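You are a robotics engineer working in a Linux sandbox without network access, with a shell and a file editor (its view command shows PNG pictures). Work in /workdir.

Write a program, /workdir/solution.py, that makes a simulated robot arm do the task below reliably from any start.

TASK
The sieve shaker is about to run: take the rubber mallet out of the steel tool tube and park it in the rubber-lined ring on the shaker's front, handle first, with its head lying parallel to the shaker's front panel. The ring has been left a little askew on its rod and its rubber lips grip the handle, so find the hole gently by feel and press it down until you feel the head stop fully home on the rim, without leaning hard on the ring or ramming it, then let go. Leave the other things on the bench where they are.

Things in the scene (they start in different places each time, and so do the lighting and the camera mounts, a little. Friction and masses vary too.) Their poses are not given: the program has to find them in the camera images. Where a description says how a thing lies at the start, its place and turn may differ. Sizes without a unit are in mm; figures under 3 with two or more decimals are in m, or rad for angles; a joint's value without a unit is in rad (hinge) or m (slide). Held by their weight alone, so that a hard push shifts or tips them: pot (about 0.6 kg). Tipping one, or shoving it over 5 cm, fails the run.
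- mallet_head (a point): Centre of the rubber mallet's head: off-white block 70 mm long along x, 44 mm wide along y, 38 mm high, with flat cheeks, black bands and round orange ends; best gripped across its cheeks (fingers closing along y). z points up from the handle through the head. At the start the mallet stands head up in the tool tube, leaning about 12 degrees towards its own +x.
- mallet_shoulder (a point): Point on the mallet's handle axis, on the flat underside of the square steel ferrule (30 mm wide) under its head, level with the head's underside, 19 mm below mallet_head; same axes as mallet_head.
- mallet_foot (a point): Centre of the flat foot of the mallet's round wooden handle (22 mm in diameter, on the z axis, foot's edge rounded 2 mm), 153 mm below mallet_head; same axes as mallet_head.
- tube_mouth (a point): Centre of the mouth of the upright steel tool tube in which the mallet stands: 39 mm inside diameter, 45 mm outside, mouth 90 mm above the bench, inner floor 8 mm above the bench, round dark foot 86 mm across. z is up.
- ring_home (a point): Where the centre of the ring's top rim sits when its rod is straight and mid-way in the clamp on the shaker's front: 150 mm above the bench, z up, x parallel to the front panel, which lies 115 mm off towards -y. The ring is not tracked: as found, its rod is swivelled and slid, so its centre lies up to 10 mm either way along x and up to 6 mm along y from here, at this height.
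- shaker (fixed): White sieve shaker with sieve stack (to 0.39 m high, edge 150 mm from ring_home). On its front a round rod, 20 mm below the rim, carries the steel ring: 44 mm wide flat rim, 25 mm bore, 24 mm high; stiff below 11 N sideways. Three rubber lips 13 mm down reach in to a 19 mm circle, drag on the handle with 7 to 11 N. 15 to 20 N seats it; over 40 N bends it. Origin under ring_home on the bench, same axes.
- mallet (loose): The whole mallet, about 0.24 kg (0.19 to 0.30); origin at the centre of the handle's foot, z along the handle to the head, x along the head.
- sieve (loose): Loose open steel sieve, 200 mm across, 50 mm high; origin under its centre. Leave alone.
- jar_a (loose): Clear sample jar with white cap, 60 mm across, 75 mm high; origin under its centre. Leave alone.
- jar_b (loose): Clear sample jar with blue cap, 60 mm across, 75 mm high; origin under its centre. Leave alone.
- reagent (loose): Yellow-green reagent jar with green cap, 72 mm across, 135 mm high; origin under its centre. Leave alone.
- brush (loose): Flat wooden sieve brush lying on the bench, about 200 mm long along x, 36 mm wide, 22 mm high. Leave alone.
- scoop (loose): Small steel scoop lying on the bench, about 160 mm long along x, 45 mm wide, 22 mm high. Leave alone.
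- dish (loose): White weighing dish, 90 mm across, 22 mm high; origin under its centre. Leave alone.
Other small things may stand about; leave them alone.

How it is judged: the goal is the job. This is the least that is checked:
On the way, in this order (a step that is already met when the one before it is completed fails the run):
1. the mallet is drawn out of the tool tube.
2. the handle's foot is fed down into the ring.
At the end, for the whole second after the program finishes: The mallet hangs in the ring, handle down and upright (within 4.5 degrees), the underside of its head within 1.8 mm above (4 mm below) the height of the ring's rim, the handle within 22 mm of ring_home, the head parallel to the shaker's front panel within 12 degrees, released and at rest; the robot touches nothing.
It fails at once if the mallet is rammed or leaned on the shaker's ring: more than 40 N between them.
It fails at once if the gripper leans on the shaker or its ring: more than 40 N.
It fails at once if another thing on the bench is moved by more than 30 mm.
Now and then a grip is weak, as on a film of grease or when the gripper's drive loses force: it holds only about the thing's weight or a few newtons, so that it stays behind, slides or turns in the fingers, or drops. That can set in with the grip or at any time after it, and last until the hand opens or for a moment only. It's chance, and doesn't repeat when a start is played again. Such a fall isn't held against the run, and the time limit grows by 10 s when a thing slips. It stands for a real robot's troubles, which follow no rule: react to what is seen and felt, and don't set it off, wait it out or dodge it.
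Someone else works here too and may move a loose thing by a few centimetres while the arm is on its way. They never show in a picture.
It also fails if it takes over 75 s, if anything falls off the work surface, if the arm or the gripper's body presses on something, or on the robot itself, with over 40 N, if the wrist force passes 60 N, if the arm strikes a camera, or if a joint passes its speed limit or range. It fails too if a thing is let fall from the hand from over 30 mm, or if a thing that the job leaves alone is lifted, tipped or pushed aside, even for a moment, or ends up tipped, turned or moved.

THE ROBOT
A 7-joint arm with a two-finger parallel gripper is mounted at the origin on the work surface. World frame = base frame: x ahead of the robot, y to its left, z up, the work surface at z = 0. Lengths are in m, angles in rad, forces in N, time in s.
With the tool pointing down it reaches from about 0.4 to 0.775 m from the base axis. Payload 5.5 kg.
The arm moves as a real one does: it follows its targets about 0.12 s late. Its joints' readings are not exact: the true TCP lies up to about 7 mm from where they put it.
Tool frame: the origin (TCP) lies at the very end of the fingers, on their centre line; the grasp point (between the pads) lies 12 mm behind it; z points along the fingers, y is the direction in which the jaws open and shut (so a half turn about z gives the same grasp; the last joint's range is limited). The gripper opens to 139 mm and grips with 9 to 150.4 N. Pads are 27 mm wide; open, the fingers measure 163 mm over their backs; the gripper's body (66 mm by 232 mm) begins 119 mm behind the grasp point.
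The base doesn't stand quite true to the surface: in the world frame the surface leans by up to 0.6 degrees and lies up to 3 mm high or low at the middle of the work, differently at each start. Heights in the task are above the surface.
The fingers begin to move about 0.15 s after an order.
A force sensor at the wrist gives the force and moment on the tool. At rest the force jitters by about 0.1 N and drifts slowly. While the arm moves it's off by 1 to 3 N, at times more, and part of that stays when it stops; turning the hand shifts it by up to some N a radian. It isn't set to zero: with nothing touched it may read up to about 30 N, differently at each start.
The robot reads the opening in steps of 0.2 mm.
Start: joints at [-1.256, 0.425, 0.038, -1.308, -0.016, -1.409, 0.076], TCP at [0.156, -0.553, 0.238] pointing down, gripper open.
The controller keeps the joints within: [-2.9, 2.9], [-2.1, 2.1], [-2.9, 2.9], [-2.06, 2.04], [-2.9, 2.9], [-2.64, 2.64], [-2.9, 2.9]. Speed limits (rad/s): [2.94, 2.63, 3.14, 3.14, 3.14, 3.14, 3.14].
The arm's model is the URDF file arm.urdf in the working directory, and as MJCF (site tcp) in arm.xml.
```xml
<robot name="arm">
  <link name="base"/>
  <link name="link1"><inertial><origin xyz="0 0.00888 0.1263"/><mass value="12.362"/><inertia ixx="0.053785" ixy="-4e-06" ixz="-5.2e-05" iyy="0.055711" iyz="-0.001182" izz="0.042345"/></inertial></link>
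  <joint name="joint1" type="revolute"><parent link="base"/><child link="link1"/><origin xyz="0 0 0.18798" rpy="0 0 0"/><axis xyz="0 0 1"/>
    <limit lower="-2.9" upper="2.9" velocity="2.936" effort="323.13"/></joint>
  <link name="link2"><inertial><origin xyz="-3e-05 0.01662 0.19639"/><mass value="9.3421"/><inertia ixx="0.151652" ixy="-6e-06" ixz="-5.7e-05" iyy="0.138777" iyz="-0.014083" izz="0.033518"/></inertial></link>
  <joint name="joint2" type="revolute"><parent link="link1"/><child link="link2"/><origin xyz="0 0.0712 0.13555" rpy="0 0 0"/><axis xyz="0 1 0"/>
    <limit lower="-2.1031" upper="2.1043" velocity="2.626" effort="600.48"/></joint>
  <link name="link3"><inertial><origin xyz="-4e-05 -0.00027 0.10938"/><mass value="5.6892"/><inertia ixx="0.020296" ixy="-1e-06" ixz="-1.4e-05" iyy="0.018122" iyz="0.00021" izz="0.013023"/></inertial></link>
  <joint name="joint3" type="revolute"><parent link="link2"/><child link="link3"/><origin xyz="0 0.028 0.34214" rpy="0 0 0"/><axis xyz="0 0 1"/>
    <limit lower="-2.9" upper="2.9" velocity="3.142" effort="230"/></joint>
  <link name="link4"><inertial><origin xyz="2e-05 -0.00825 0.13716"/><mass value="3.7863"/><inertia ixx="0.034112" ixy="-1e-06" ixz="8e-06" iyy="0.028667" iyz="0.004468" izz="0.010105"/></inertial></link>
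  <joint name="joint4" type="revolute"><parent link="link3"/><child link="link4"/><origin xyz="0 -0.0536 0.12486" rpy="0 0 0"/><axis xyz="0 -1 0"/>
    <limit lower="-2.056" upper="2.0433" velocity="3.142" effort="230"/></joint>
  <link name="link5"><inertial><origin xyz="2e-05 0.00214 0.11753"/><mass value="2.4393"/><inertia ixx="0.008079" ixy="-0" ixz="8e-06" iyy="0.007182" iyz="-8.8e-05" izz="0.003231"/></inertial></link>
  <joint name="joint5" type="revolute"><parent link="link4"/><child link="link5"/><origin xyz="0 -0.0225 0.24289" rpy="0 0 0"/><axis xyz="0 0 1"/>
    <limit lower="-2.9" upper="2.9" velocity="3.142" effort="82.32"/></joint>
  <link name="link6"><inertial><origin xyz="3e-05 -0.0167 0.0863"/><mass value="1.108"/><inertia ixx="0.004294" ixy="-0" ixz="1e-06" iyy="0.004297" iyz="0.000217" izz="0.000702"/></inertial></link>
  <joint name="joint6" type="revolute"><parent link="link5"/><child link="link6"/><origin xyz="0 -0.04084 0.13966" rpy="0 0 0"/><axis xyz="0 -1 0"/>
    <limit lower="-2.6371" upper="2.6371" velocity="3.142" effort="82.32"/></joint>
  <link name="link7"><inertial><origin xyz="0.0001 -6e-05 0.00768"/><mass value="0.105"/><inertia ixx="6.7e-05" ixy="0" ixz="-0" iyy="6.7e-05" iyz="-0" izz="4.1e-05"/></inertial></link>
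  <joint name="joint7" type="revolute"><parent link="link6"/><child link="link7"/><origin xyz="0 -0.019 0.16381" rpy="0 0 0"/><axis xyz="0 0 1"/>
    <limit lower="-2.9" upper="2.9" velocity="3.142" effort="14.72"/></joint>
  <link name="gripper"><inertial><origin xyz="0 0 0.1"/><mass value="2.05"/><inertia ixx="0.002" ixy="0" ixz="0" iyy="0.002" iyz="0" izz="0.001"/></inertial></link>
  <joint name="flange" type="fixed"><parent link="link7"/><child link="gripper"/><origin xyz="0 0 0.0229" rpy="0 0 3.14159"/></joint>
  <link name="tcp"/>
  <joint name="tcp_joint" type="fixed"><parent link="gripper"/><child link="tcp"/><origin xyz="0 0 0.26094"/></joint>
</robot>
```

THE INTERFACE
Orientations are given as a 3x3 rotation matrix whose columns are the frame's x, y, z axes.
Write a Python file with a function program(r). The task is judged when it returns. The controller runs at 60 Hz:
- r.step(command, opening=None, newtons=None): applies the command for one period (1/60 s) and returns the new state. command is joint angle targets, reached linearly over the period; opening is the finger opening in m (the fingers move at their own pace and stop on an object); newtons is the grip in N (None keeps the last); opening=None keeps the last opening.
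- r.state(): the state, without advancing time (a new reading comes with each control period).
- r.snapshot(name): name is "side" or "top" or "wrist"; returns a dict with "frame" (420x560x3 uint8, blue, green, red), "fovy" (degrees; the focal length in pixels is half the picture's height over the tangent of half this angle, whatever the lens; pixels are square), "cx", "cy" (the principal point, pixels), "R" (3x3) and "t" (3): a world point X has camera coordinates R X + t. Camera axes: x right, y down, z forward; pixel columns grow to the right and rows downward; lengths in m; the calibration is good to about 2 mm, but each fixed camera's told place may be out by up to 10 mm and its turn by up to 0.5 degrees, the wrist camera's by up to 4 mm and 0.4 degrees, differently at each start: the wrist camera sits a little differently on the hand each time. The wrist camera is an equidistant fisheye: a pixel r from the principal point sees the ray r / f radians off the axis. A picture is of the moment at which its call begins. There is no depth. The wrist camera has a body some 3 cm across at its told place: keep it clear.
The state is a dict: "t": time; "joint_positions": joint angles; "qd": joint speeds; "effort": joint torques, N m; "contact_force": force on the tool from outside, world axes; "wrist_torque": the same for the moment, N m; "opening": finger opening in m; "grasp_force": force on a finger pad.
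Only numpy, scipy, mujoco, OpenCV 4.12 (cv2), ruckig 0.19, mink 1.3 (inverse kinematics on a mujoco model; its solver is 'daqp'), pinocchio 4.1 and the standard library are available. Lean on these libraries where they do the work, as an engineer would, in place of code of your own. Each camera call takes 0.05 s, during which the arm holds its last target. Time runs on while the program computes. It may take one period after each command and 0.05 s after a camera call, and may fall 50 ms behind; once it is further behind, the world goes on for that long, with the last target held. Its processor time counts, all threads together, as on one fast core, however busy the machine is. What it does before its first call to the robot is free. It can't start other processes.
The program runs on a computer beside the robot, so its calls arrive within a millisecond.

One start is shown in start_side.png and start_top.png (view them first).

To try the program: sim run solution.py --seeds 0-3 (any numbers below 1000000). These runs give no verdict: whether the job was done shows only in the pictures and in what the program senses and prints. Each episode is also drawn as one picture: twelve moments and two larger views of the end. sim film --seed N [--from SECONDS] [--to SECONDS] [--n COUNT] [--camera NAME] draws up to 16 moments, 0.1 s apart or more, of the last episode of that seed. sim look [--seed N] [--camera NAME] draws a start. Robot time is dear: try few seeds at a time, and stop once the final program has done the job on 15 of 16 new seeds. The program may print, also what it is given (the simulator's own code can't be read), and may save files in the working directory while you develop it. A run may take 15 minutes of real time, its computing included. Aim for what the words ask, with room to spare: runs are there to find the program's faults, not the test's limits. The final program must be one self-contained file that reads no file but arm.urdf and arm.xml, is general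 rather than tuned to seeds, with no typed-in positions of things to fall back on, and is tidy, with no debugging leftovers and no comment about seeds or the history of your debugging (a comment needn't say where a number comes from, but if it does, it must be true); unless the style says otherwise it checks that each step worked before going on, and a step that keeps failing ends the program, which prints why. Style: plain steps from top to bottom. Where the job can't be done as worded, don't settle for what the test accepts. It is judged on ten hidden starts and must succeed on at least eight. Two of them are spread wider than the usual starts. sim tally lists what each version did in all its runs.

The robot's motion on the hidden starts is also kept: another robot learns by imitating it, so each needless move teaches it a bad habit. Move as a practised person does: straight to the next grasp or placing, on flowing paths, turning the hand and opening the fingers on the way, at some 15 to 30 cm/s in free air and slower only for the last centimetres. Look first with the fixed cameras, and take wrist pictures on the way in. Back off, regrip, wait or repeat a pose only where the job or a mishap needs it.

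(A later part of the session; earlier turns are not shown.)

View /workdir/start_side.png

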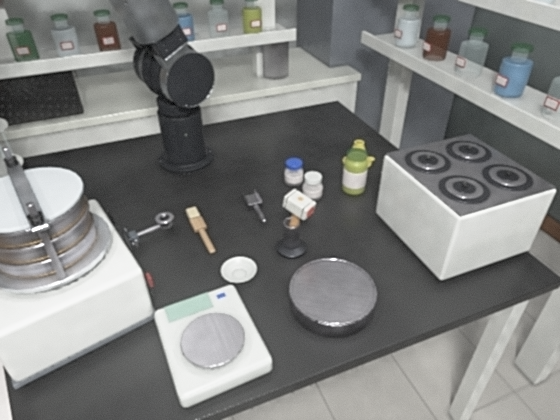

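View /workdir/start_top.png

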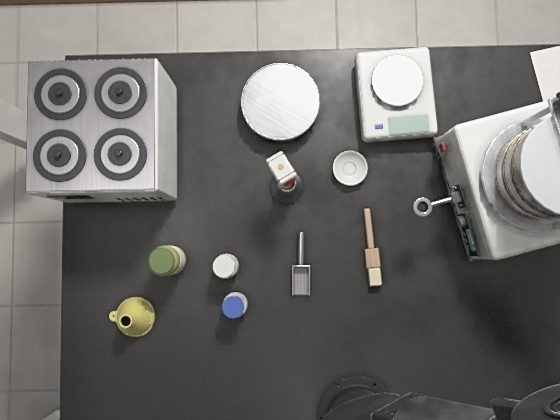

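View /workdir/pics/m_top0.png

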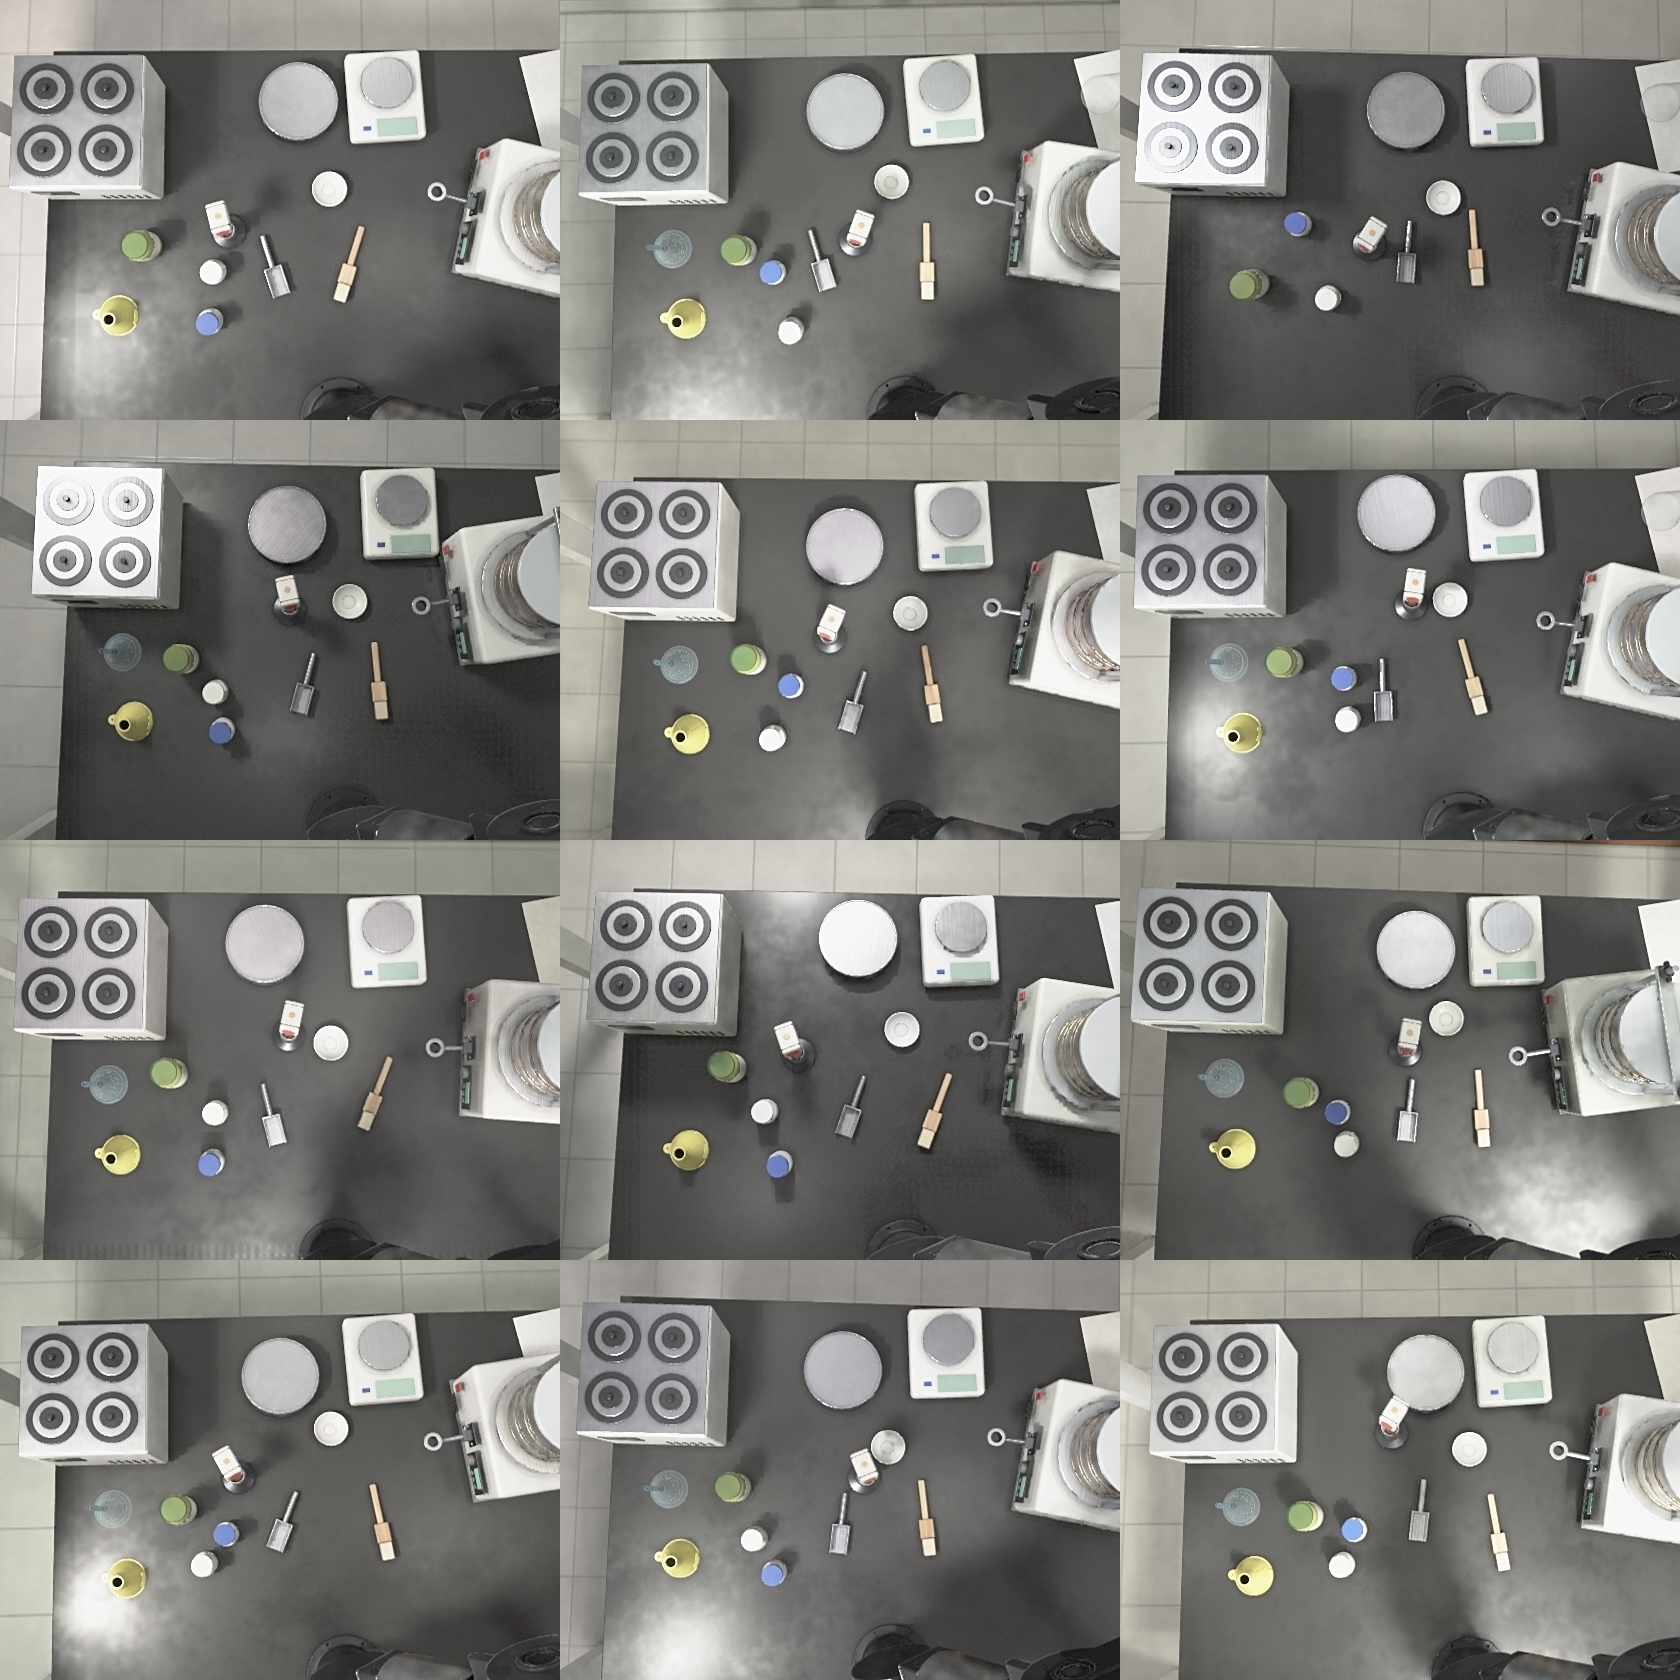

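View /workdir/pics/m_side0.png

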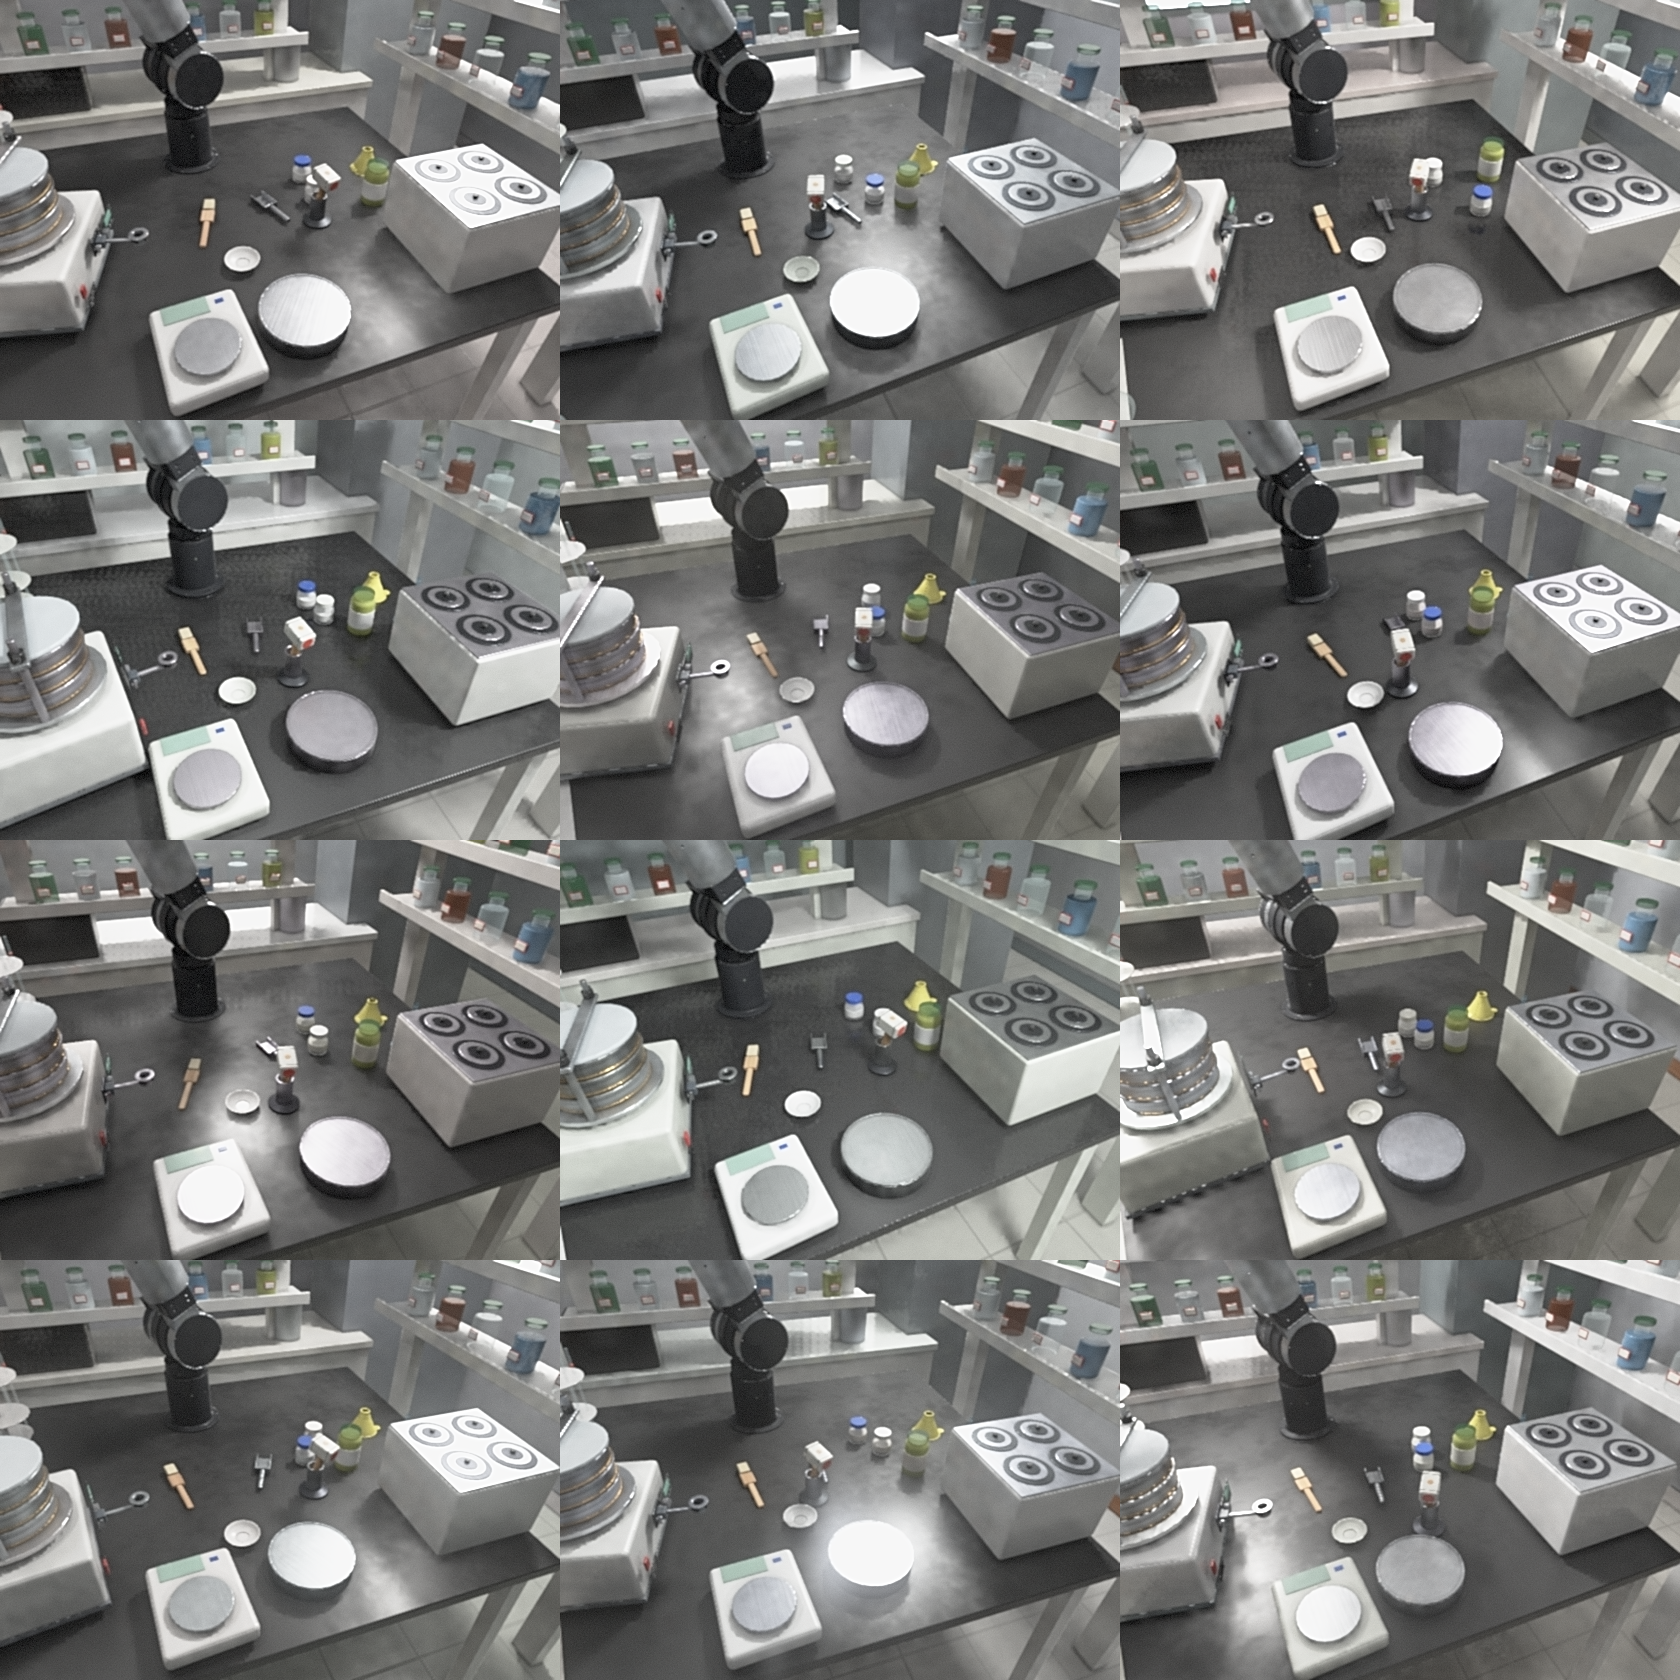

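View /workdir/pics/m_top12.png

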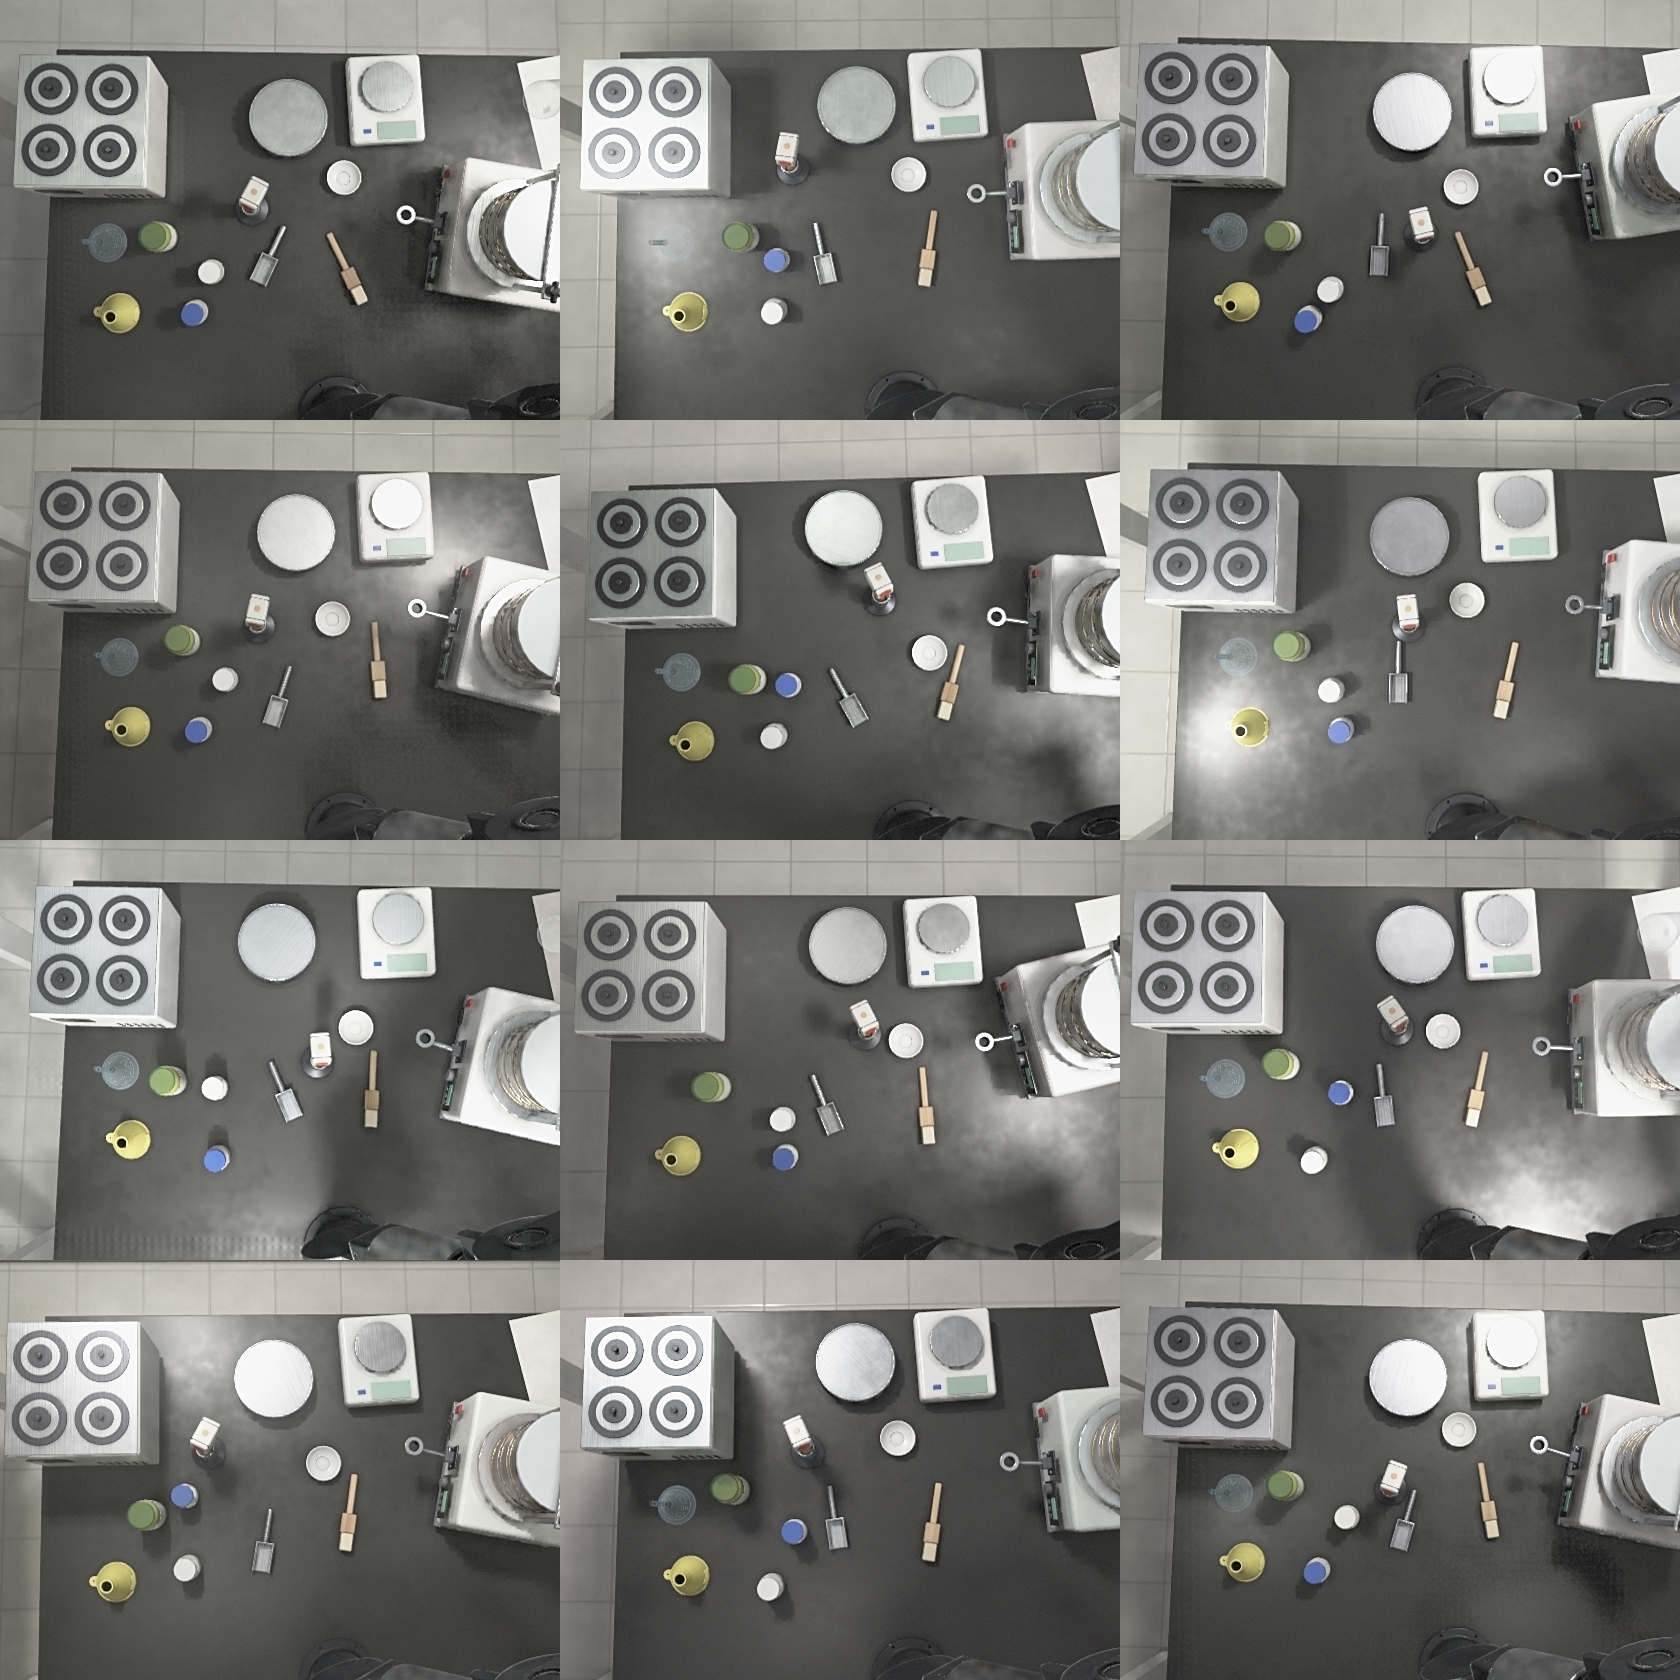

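```bash
cd /workdir; cat > dev/u.py <<'E'
import pickle,cv2,numpy as np
def load(s): return pickle.load(open(f'/workdir/dev/data/s{s}.pkl','rb'))
def crop(im,u,v,h=40,k=5):
    return cv2.resize(cv2.getRectSubPix(im,(2*h,2*h),(float(u),float(v))),None,fx=k,fy=k,interpolation=cv2.INTER_CUBIC)
def grid(ims,n):
    ims=list(ims)
    while len(ims)%n: ims.append(ims[0]*0)
    return np.vstack([np.hstack(ims[i:i+n]) for i in range(0,len(ims),n)])
E
cd dev; python3 - <<'E'
from u import *
P={0:[(220,220),(325,195),(455,200),(120,235)],3:[(288,175),(297,230),(440,185),(150,245)],4:[(272,205),(303,220),(450,190),(140,250)],7:[(230,202),(326,205),(440,200),(145,240)]}
ims=[]
for s,p in P.items():
    d=load(s)
    ims+=[crop(d[c]['frame'],*q) for c,q in zip(('top','side','top','side'),p)]
cv2.imwrite('../pics/z.png',grid(ims,4))
E
```

View /workdir/pics/z.png

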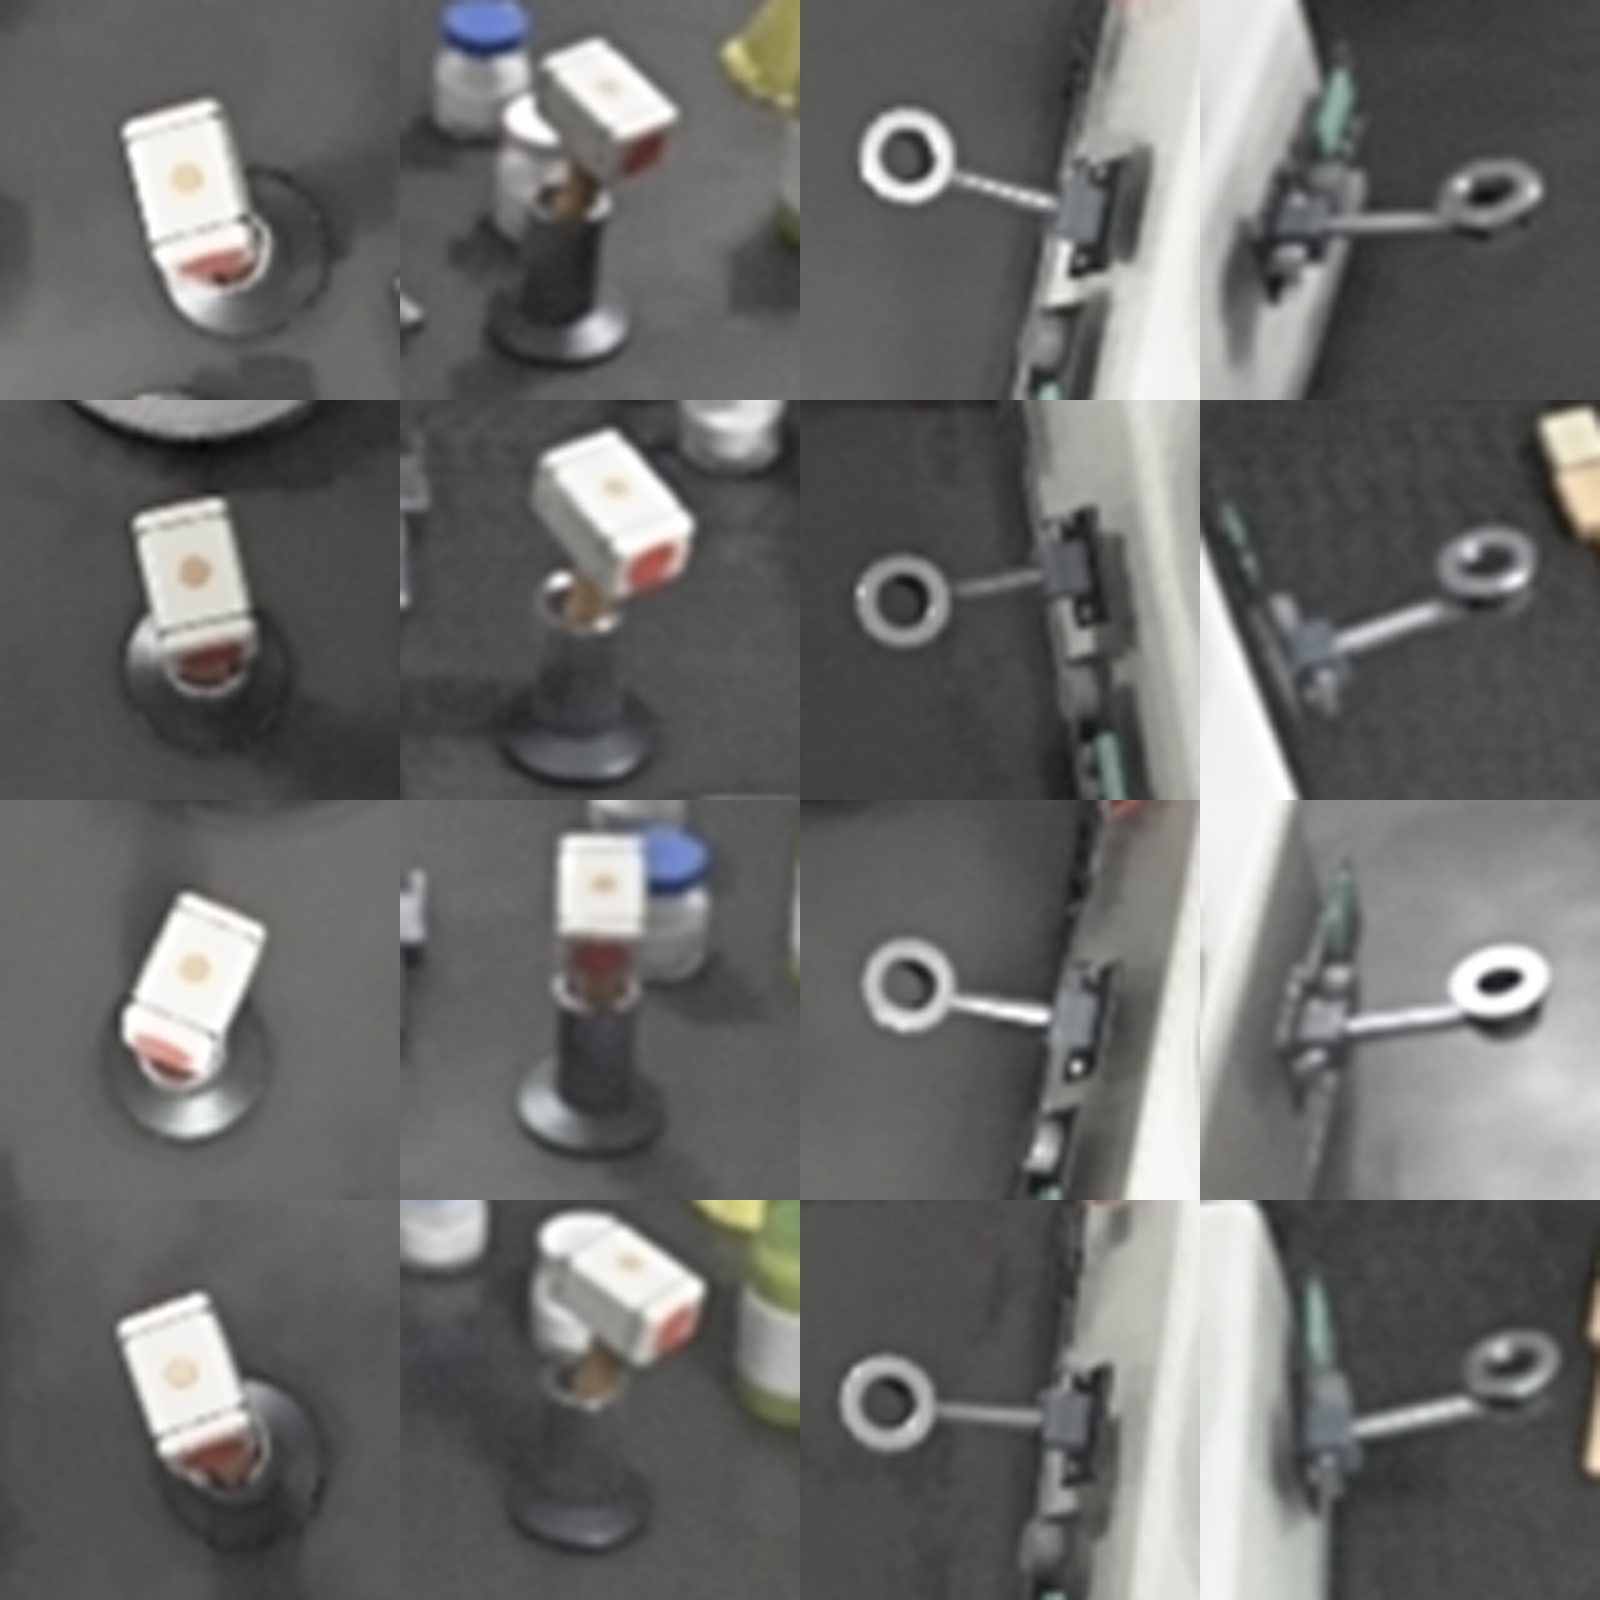

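```bash
cd /workdir/dev; cat > p1.py <<'E'
from u import *
def project(cam,X):
    P=X@np.asarray(cam['R']).T+cam['t']
    f=cam['frame'].shape[0]/2/np.tan(np.radians(cam['fovy'])/2)
    return P[...,:2]/P[...,2:]*f+[cam['cx'],cam['cy']]
def ortho(cam,z,xs,ys):
    X,Y=np.meshgrid(xs,ys,indexing='ij')
    uv=project(cam,np.dstack([X,Y,X*0+z])).astype(np.float32)
    return cv2.remap(cam['frame'],uv[...,0],uv[...,1],cv2.INTER_LINEAR).astype(np.float32)
xs=np.arange(0.2,0.85,0.002); ys=np.arange(-0.5,0.6,0.002)
def ringpts(r,n): 
    a=np.arange(n)*2*np.pi/n; return np.c_[np.cos(a),np.sin(a)]*r
def shifted(im,r,n=12):
    return np.array([np.roll(im,tuple(np.round(-p/0.002).astype(int)),(0,1)) for p in ringpts(r,n)])
def dot(cam):
    im=cv2.GaussianBlur(ortho(cam,0.178,xs,ys),(0,0),1)
    tan=im[...,2]-im[...,0]; w=im.min(2)
    sc=(tan-shifted(tan,0.015).max(0))*(shifted(w,0.015).min(0)/255)**2
    return sc
def ring(cam):
    g=cv2.GaussianBlur(ortho(cam,0.15,xs,ys).mean(2),(0,0),0.7)
    rim=shifted(g,0.0172,16)
    a=np.sort(rim-shifted(g,0.006,16),0)[2]
    b=np.sort(np.abs(rim-shifted(g,0.027,16)),0)[3]
    return np.minimum(a,2*b)
def peaks(sc,n=2):
    sc=sc.copy();o=[]
    for _ in range(n):
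        i,j=np.unravel_index(sc.argmax(),sc.shape);o.append((round(xs[i],3),round(ys[j],3),round(float(sc[i,j]),1)));sc[max(i-12,0):i+12,max(j-12,0):j+12]=-1e9
    return np.array(o).tolist()
def yaw(cam,c):
    best=[]
    A=np.radians(np.arange(-50,50.1,1))
    u=np.arange(-0.13,0.13,0.004);v=np.arange(0.07,0.17,0.001)
    g=cam['frame'].mean(2).astype(np.float32)
    for a in A:
        ex=np.array([np.cos(a),np.sin(a),0]);ey=np.array([-np.sin(a),np.cos(a),0])
        uv=project(cam,np.array([c[0],c[1],0.15])+u[:,None,None]*ex-v[None,:,None]*ey).astype(np.float32)
        p=cv2.remap(g,uv[...,0],uv[...,1],cv2.INTER_LINEAR,borderMode=cv2.BORDER_REPLICATE).mean(0)
        best.append((np.diff(p)**2).sum())
    return np.degrees(A[np.argmax(best)]),max(best)/np.median(best)
if __name__=='__main__':
  for s in range(24):
    c=load(s)['top']
    r=peaks(ring(c))
    print(s,peaks(dot(c)),r,np.round(yaw(c,r[0]),1))
E
python3 p1.py
```

```text
0 [[0.502, 0.288, 33.9], [0.63, -0.31, 9.2]] [[0.554, -0.21, 143.7], [0.392, -0.26, 38.3]] [-16.    9.1]
1 [[0.47, 0.122, 35.0], [0.432, 0.138, 12.9]] [[0.534, -0.166, 128.3], [0.394, -0.244, 24.8]] [-10.   10.2]
2 [[0.464, 0.216, 28.3], [0.598, -0.302, 9.2]] [[0.51, -0.202, 84.0], [0.38, -0.282, 36.3]] [-14.   14.4]
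3 [[0.584, 0.158, 23.9], [0.684, -0.206, 2.0]] [[0.558, -0.154, 85.6], [0.268, 0.532, 38.9]] [12.   6.9]
4 [[0.534, 0.19, 32.9], [0.498, 0.2, 7.3]] [[0.57, -0.184, 92.5], [0.264, 0.54, 26.9]] [-12.   15.5]
5 [[0.608, 0.118, 32.1], [0.606, -0.282, 8.1]] [[0.516, -0.182, 106.0], [0.37, -0.232, 40.2]] [-12.    7.4]
6 [[0.594, 0.12, 33.2], [0.554, 0.128, 13.6]] [[0.528, -0.212, 98.2], [0.394, -0.286, 31.2]] [-3.  9.]
7 [[0.53, 0.292, 24.2], [0.636, -0.238, 4.3]] [[0.538, -0.142, 102.0], [0.416, -0.226, 29.6]] [-7.  10.3]
8 [[0.548, 0.122, 25.0], [0.51, 0.128, 4.6]] [[0.504, -0.132, 118.3], [0.552, 0.12, 32.0]] [ 8.  11.9]
9 [[0.546, 0.282, 34.8], [0.702, -0.26, 15.1]] [[0.58, -0.202, 133.6], [0.512, 0.264, 36.5]] [3.  7.6]
10 [[0.504, 0.092, 30.6], [0.67, -0.308, 5.6]] [[0.578, -0.218, 128.4], [0.43, -0.274, 38.0]] [-8.   7.5]
11 [[0.64, 0.184, 30.5], [0.632, -0.296, 5.1]] [[0.548, -0.2, 130.3], [0.39, -0.262, 27.6]] [-10.   13.8]
12 [[0.55, 0.218, 26.3], [0.516, 0.23, 1.0]] [[0.5, -0.134, 201.8], [0.552, 0.218, 27.6]] [-10.    4.2]
13 [[0.662, 0.286, 29.2], [0.664, -0.228, 8.7]] [[0.552, -0.154, 123.9], [0.272, 0.544, 36.7]] [ 3.  11.4]
14 [[0.462, 0.112, 28.6], [0.694, -0.242, 3.0]] [[0.576, -0.196, 144.5], [0.624, -0.332, 30.1]] [10.  11.3]
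15 [[0.546, 0.228, 25.6], [0.636, -0.246, 2.8]] [[0.556, -0.142, 120.2], [0.55, 0.23, 30.5]] [-13.   13.8]
16 [[0.634, 0.074, 27.2], [0.598, 0.058, 3.5]] [[0.54, -0.2, 193.1], [0.42, -0.388, 25.9]] [-4.  11.6]
17 [[0.54, 0.166, 33.3], [0.662, -0.29, 16.1]] [[0.558, -0.216, 81.4], [0.418, -0.282, 31.4]] [-4.   5.6]
18 [[0.5, 0.082, 32.8], [0.462, 0.08, 5.5]] [[0.528, -0.16, 100.3], [0.366, -0.404, 21.3]] [-13.   12.9]
19 [[0.602, 0.102, 30.3], [0.562, 0.086, 2.9]] [[0.544, -0.18, 175.4], [0.756, -0.47, 28.7]] [14.   6.7]
20 [[0.586, 0.158, 18.3], [0.616, -0.272, 4.0]] [[0.508, -0.196, 88.4], [0.59, 0.158, 26.3]] [ 1.  10.1]
21 [[0.616, 0.32, 25.3], [0.658, -0.264, 6.0]] [[0.58, -0.164, 95.0], [0.444, -0.242, 31.7]] [-12.    9.2]
22 [[0.594, 0.264, 14.5], [0.626, -0.284, 5.3]] [[0.52, -0.216, 110.0], [0.626, -0.298, 26.4]] [3.  6.5]
23 [[0.48, 0.17, 27.7], [0.638, -0.276, 2.4]] [[0.56, -0.174, 156.1], [0.494, -0.316, 34.9]] [-12.   14.1]
```

```bash
cd /workdir/dev; cat > k.py <<'E'
from u import *
import mujoco
M=mujoco.MjModel.from_xml_path('/workdir/arm.xml');D=mujoco.MjData(M)
def fk(q):
    D.qpos[:]=q;mujoco.mj_kinematics(M,D);return D.site_xpos[0].copy(),D.site_xmat[0].reshape(3,3).copy()
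if __name__=='__main__':
  np.set_printoptions(precision=4,suppress=True)
  for s in range(8):
    d=load(s);p,R=fk(d['state']['joint_positions']);c=d['wrist']
    Rc=np.array(c['R']).T;pc=-Rc@c['t']
    if s==0: print(p,R)
    print(R.T@(pc-p),(R.T@Rc).ravel())
  cv2.imwrite('../pics/z.png',grid([cv2.resize(load(s)['wrist']['frame'][200:320,150:450],None,fx=2.5,fy=2.5) for s in range(8)],2))
E
python3 k.py; python3 -c "
import ruckig,mink;print(ruckig.__version__,[x for x in dir(mink) if x[0].isupper()])"
```

View /workdir/pics/z.png

```text
[ 0.156  -0.5531  0.2382] [[ 0.2714 -0.9625 -0.0001]
 [-0.9625 -0.2714  0.0007]
 [-0.0007 -0.0001 -1.    ]]
[ 0.0828 -0.0177 -0.2415] [ 0.0003 -0.9736 -0.2282  1.      0.0002  0.0004 -0.0004 -0.2282  0.9736]
[ 0.0828 -0.0177 -0.2415] [ 0.0003 -0.9736 -0.2282  1.      0.0002  0.0004 -0.0004 -0.2282  0.9736]
[ 0.0828 -0.0177 -0.2415] [ 0.0003 -0.9736 -0.2283  1.      0.0002  0.0004 -0.0003 -0.2283  0.9736]
[ 0.0828 -0.0177 -0.2415] [ 0.0003 -0.9736 -0.2282  1.      0.0002  0.0004 -0.0004 -0.2282  0.9736]
[ 0.0828 -0.0177 -0.2415] [ 0.0003 -0.9736 -0.2282  1.      0.0002  0.0004 -0.0004 -0.2282  0.9736]
[ 0.0828 -0.0177 -0.2415] [ 0.0003 -0.9736 -0.2282  1.      0.0002  0.0004 -0.0004 -0.2282  0.9736]
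[ 0.0828 -0.0177 -0.2415] [ 0.0003 -0.9736 -0.2283  1.      0.0002  0.0004 -0.0003 -0.2283  0.9736]
[ 0.0828 -0.0177 -0.2415] [ 0.0003 -0.9736 -0.2282  1.      0.0002  0.0004 -0.0004 -0.2282  0.9736]
Traceback (most recent call last):
  File "<string>", line 2, in <module>
    import ruckig,mink;print(ruckig.__version__,[x for x in dir(mink) if x[0].isupper()])
    ^^^^^^^^^^^^^^^^^^
ImportError: libstdc++.so.6: cannot open shared object file: No such file or directory
```

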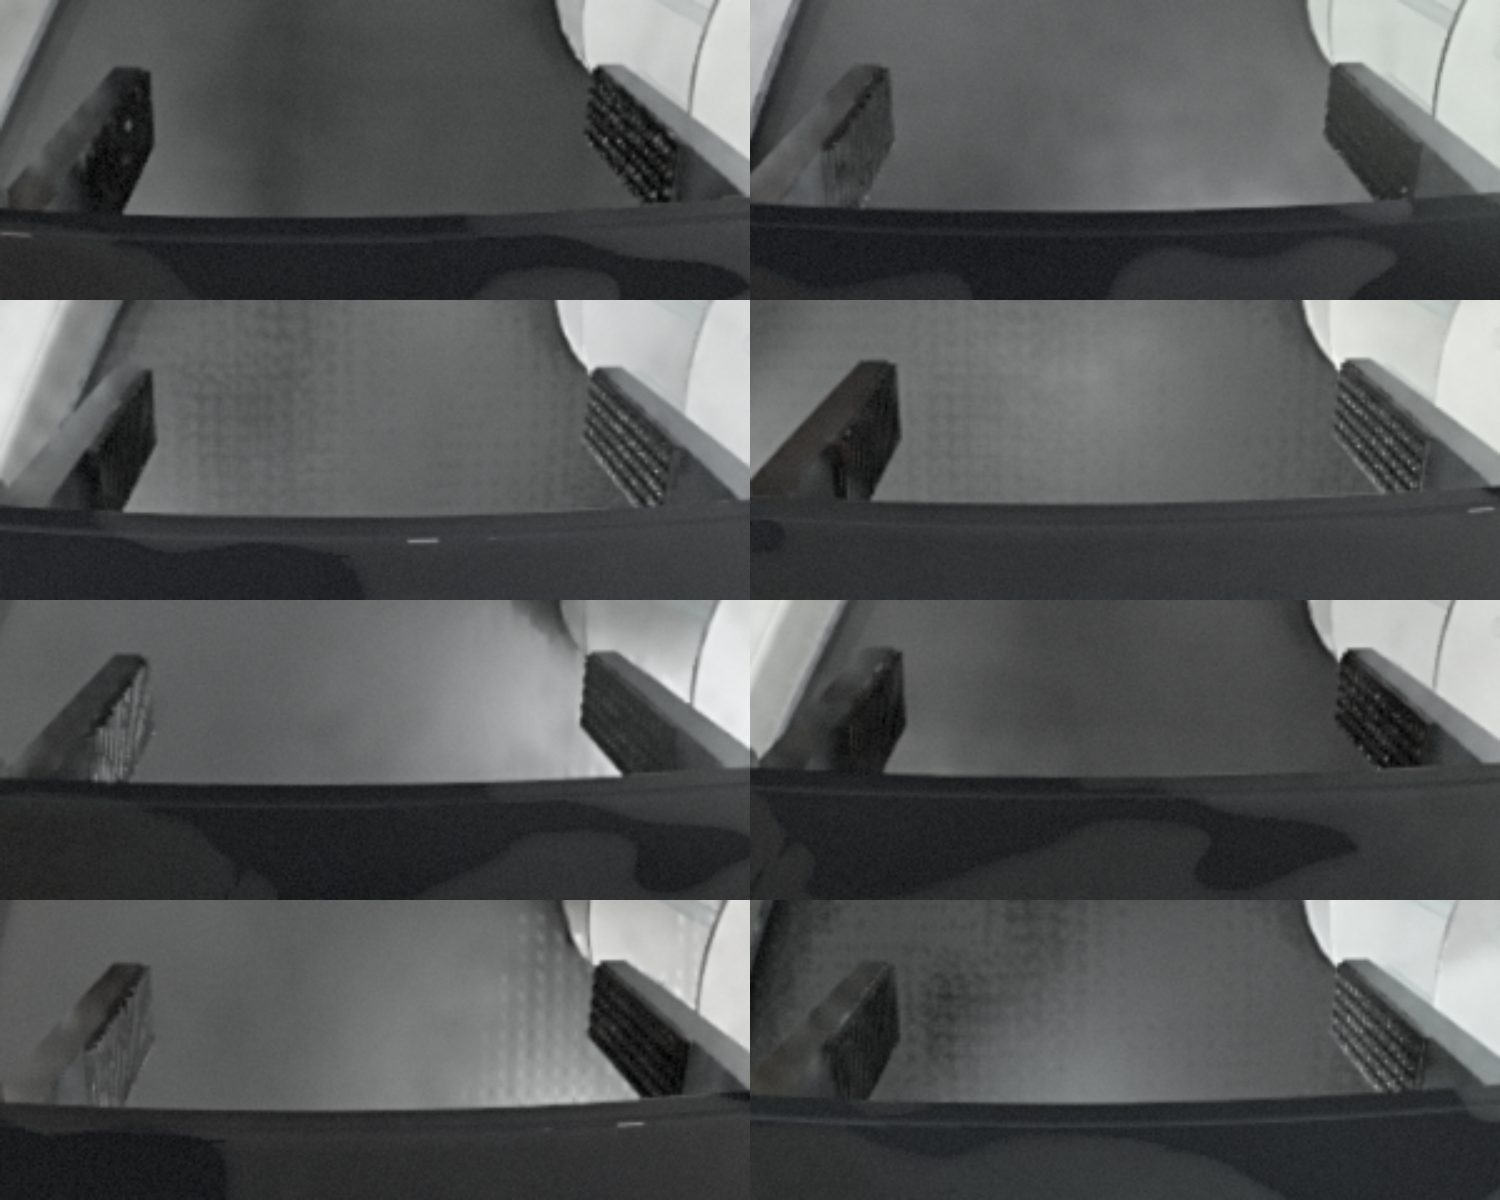

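```bash
cd /workdir/dev; cat > arm0.py <<'E'
import cv2, mink, mujoco, numpy as np, ruckig
from scipy.spatial.transform import Rotation
DT=1/60
DOWN=np.diag([1.,-1.,-1.])
def rot(a): return Rotation.from_euler("ZYX",a).as_matrix()
class Arm:
    def __init__(s,r):
        s.r=r
        m=mujoco.MjModel.from_xml_path("/workdir/arm.xml")
        s.cfg=mink.Configuration(m); s.meas=mink.Configuration(m)
        s.task=mink.FrameTask("tcp","site",1.0,0.5,lm_damping=1e-3)
        s.post=mink.PostureTask(m,cost=[0,0,0.02,0,0,0,0],gain=0.02); s.post.set_target(np.zeros(7))
        s.lim=[mink.ConfigurationLimit(m),mink.VelocityLimit(m,{f"joint{i}":1.8 for i in range(1,8)})]
        s.state=r.state()
        s.cfg.update(s.state["joint_positions"])
        s.goal=s.pose(); s.moves=[]; s.opening=None; s.newtons=None
    def pose(s):
        s.meas.update(s.state["joint_positions"])
        T=s.meas.get_transform_frame_to_world("tcp","site").as_matrix()
        return np.r_[T[:3,3],Rotation.from_matrix(T[:3,:3]@DOWN).as_euler("ZYX")]
    def move(s,goal,speed):
        d=goal-s.goal; L=max(np.linalg.norm(d[:3]),0.3*np.linalg.norm(d[3:]),1e-6)
        i=ruckig.InputParameter(1); i.current_position=[L]; i.target_position=[0]
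        i.max_velocity=[speed];i.max_acceleration=[0.7];i.max_jerk=[4.0]
        t=ruckig.Trajectory(1); ruckig.Ruckig(1).calculate(i,t)
        s.moves.append([d/L,t,0.0]); s.goal=np.array(goal,float)
    def left(s): return max([t.duration-c for _,t,c in s.moves],default=0)
    def step(s):
        p=s.goal.copy()
        for m in s.moves:
            m[2]+=DT; p-=m[0]*m[1].at_time(min(m[2],m[1].duration))[0][0]
        s.moves=[m for m in s.moves if m[2]<m[1].duration]
        s.task.set_target(mink.SE3.from_rotation_and_translation(mink.SO3.from_matrix(rot(p[3:])@DOWN),p[:3]))
        s.cfg.integrate_inplace(mink.solve_ik(s.cfg,[s.task,s.post],DT,"daqp",damping=1e-6,limits=s.lim),DT)
        s.state=s.r.step(s.cfg.q,s.opening,s.newtons)
E
cat > rec.py <<'E'
import pickle,time,numpy as np
class Rec:
    def __init__(s,r): s.r=r;s.log=[];s.pics=[];s.last=None
    def state(s): return s.r.state()
    def step(s,c,opening=None,newtons=None):
        st=s.r.step(c,opening,newtons); s.log.append((np.array(c),opening,newtons,st)); return st
    def snapshot(s,n):
        st=s.r.state(); p=s.r.snapshot(n); s.pics.append((n,st,p)); return p
    def dump(s):
        k=str(time.time()); print('KEY',k)
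        pickle.dump((s.log,s.pics),open(f'/workdir/dev/data/r_{k}.pkl','wb'))
E
cat > run.sh <<'E'
#!/bin/bash
# run.sh prog seeds tag
cd /workdir; sim run $1 --seeds $2 > dev/last.log; grep -v KEY dev/last.log
python3 - $3 <<'P'
import re,os,sys
t=open('dev/last.log').read()
for blk in re.split(r'(?m)^seed ',t)[1:]:
    s=re.match(r'\d+',blk).group(); k=re.search(r'KEY ([\d.]+)',blk)
    if k: os.rename(f'dev/data/r_{k.group(1)}.pkl',f'dev/data/{sys.argv[1]}{s}.pkl')
P
E
chmod +x run.sh
cat > e1.py <<'E'
import sys; sys.path.insert(0,'/workdir/dev')
from arm0 import *
from rec import Rec
import p1
def program(r):
    r=Rec(r)
    a=Arm(r)
    c=r.snapshot('top'); r.snapshot('side')
    m=np.array(p1.peaks(p1.dot(c))[0][:2]); g=np.array(p1.peaks(p1.ring(c))[0][:2]); sy=np.radians(p1.yaw(c,g)[0])
    im=p1.ortho(c,0.16,m[0]+np.arange(-.05,.0501,.001),m[1]+np.arange(-.05,.0501,.001))
    red=np.maximum(im[...,2]-im[...,1]-35,0); I,J=np.mgrid[-50:51,-50:51]
    my=np.arctan2(-(red*J).sum(),-(red*I).sum()); print(m,my,g,sy,r.state()['t'])
    def go(p,v,early=0,every=20):
        a.move(np.array(p,float),v);n=0
        while a.left()>early:
            a.step();n+=1
            if n%every==0: r.snapshot('wrist')
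    def wait(t):
        for _ in range(int(t*60)): a.step()
    go([0.36,-0.22,0.33,-0.5,0,0],0.28,0.5,30)
    go([m[0]-0.01,m[1],0.27,my,0.1,0],0.28,0.4)
    go([m[0]-0.005,m[1],0.15,my,0.21,0],0.1)
    wait(0.5); r.snapshot('wrist'); r.snapshot('side')
    go([m[0]-0.02,m[1],0.33,my,0,0],0.25,0.3,100)
    go([g[0],g[1],0.33,sy,0,0],0.25)
    wait(0.5); r.snapshot('wrist'); r.snapshot('side'); r.snapshot('top')
    r.dump()
E
./run.sh dev/e1.py 3-5 a
```

```text
seed 3: ran (11.14 s, 0.09 s of it while the program computed)
  peaks (forces smoothed over 0.04 s; joint_speed as a share of its limit): {'wrist_N': 3.36, 'joint_speed': 0.22}
  printed:
    [0.584 0.158] 0.25273591232133497 [ 0.558 -0.154] 0.2094395102393196 0.1917
seed 4: ran (11.47 s, 0.09 s of it while the program computed)
  peaks (forces smoothed over 0.04 s; joint_speed as a share of its limit): {'wrist_N': 3.23, 'joint_speed': 0.22}
  printed:
    [0.534 0.19 ] -0.3748277568681132 [ 0.57  -0.184] -0.2094395102393196 0.1917
seed 5: ran (11.05 s, 0.1 s of it while the program computed)
  peaks (forces smoothed over 0.04 s; joint_speed as a share of its limit): {'wrist_N': 3.4, 'joint_speed': 0.22}
  printed:
    [0.606 0.118] -0.16020271380820128 [ 0.516 -0.182] -0.22689280275926285 0.2
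seed 3 drawn, picture: /workdir/pics/film_30_3.png
seed 4 drawn, picture: /workdir/pics/film_30_4.png
seed 5 drawn, picture: /workdir/pics/film_30_5.png
3 run
```

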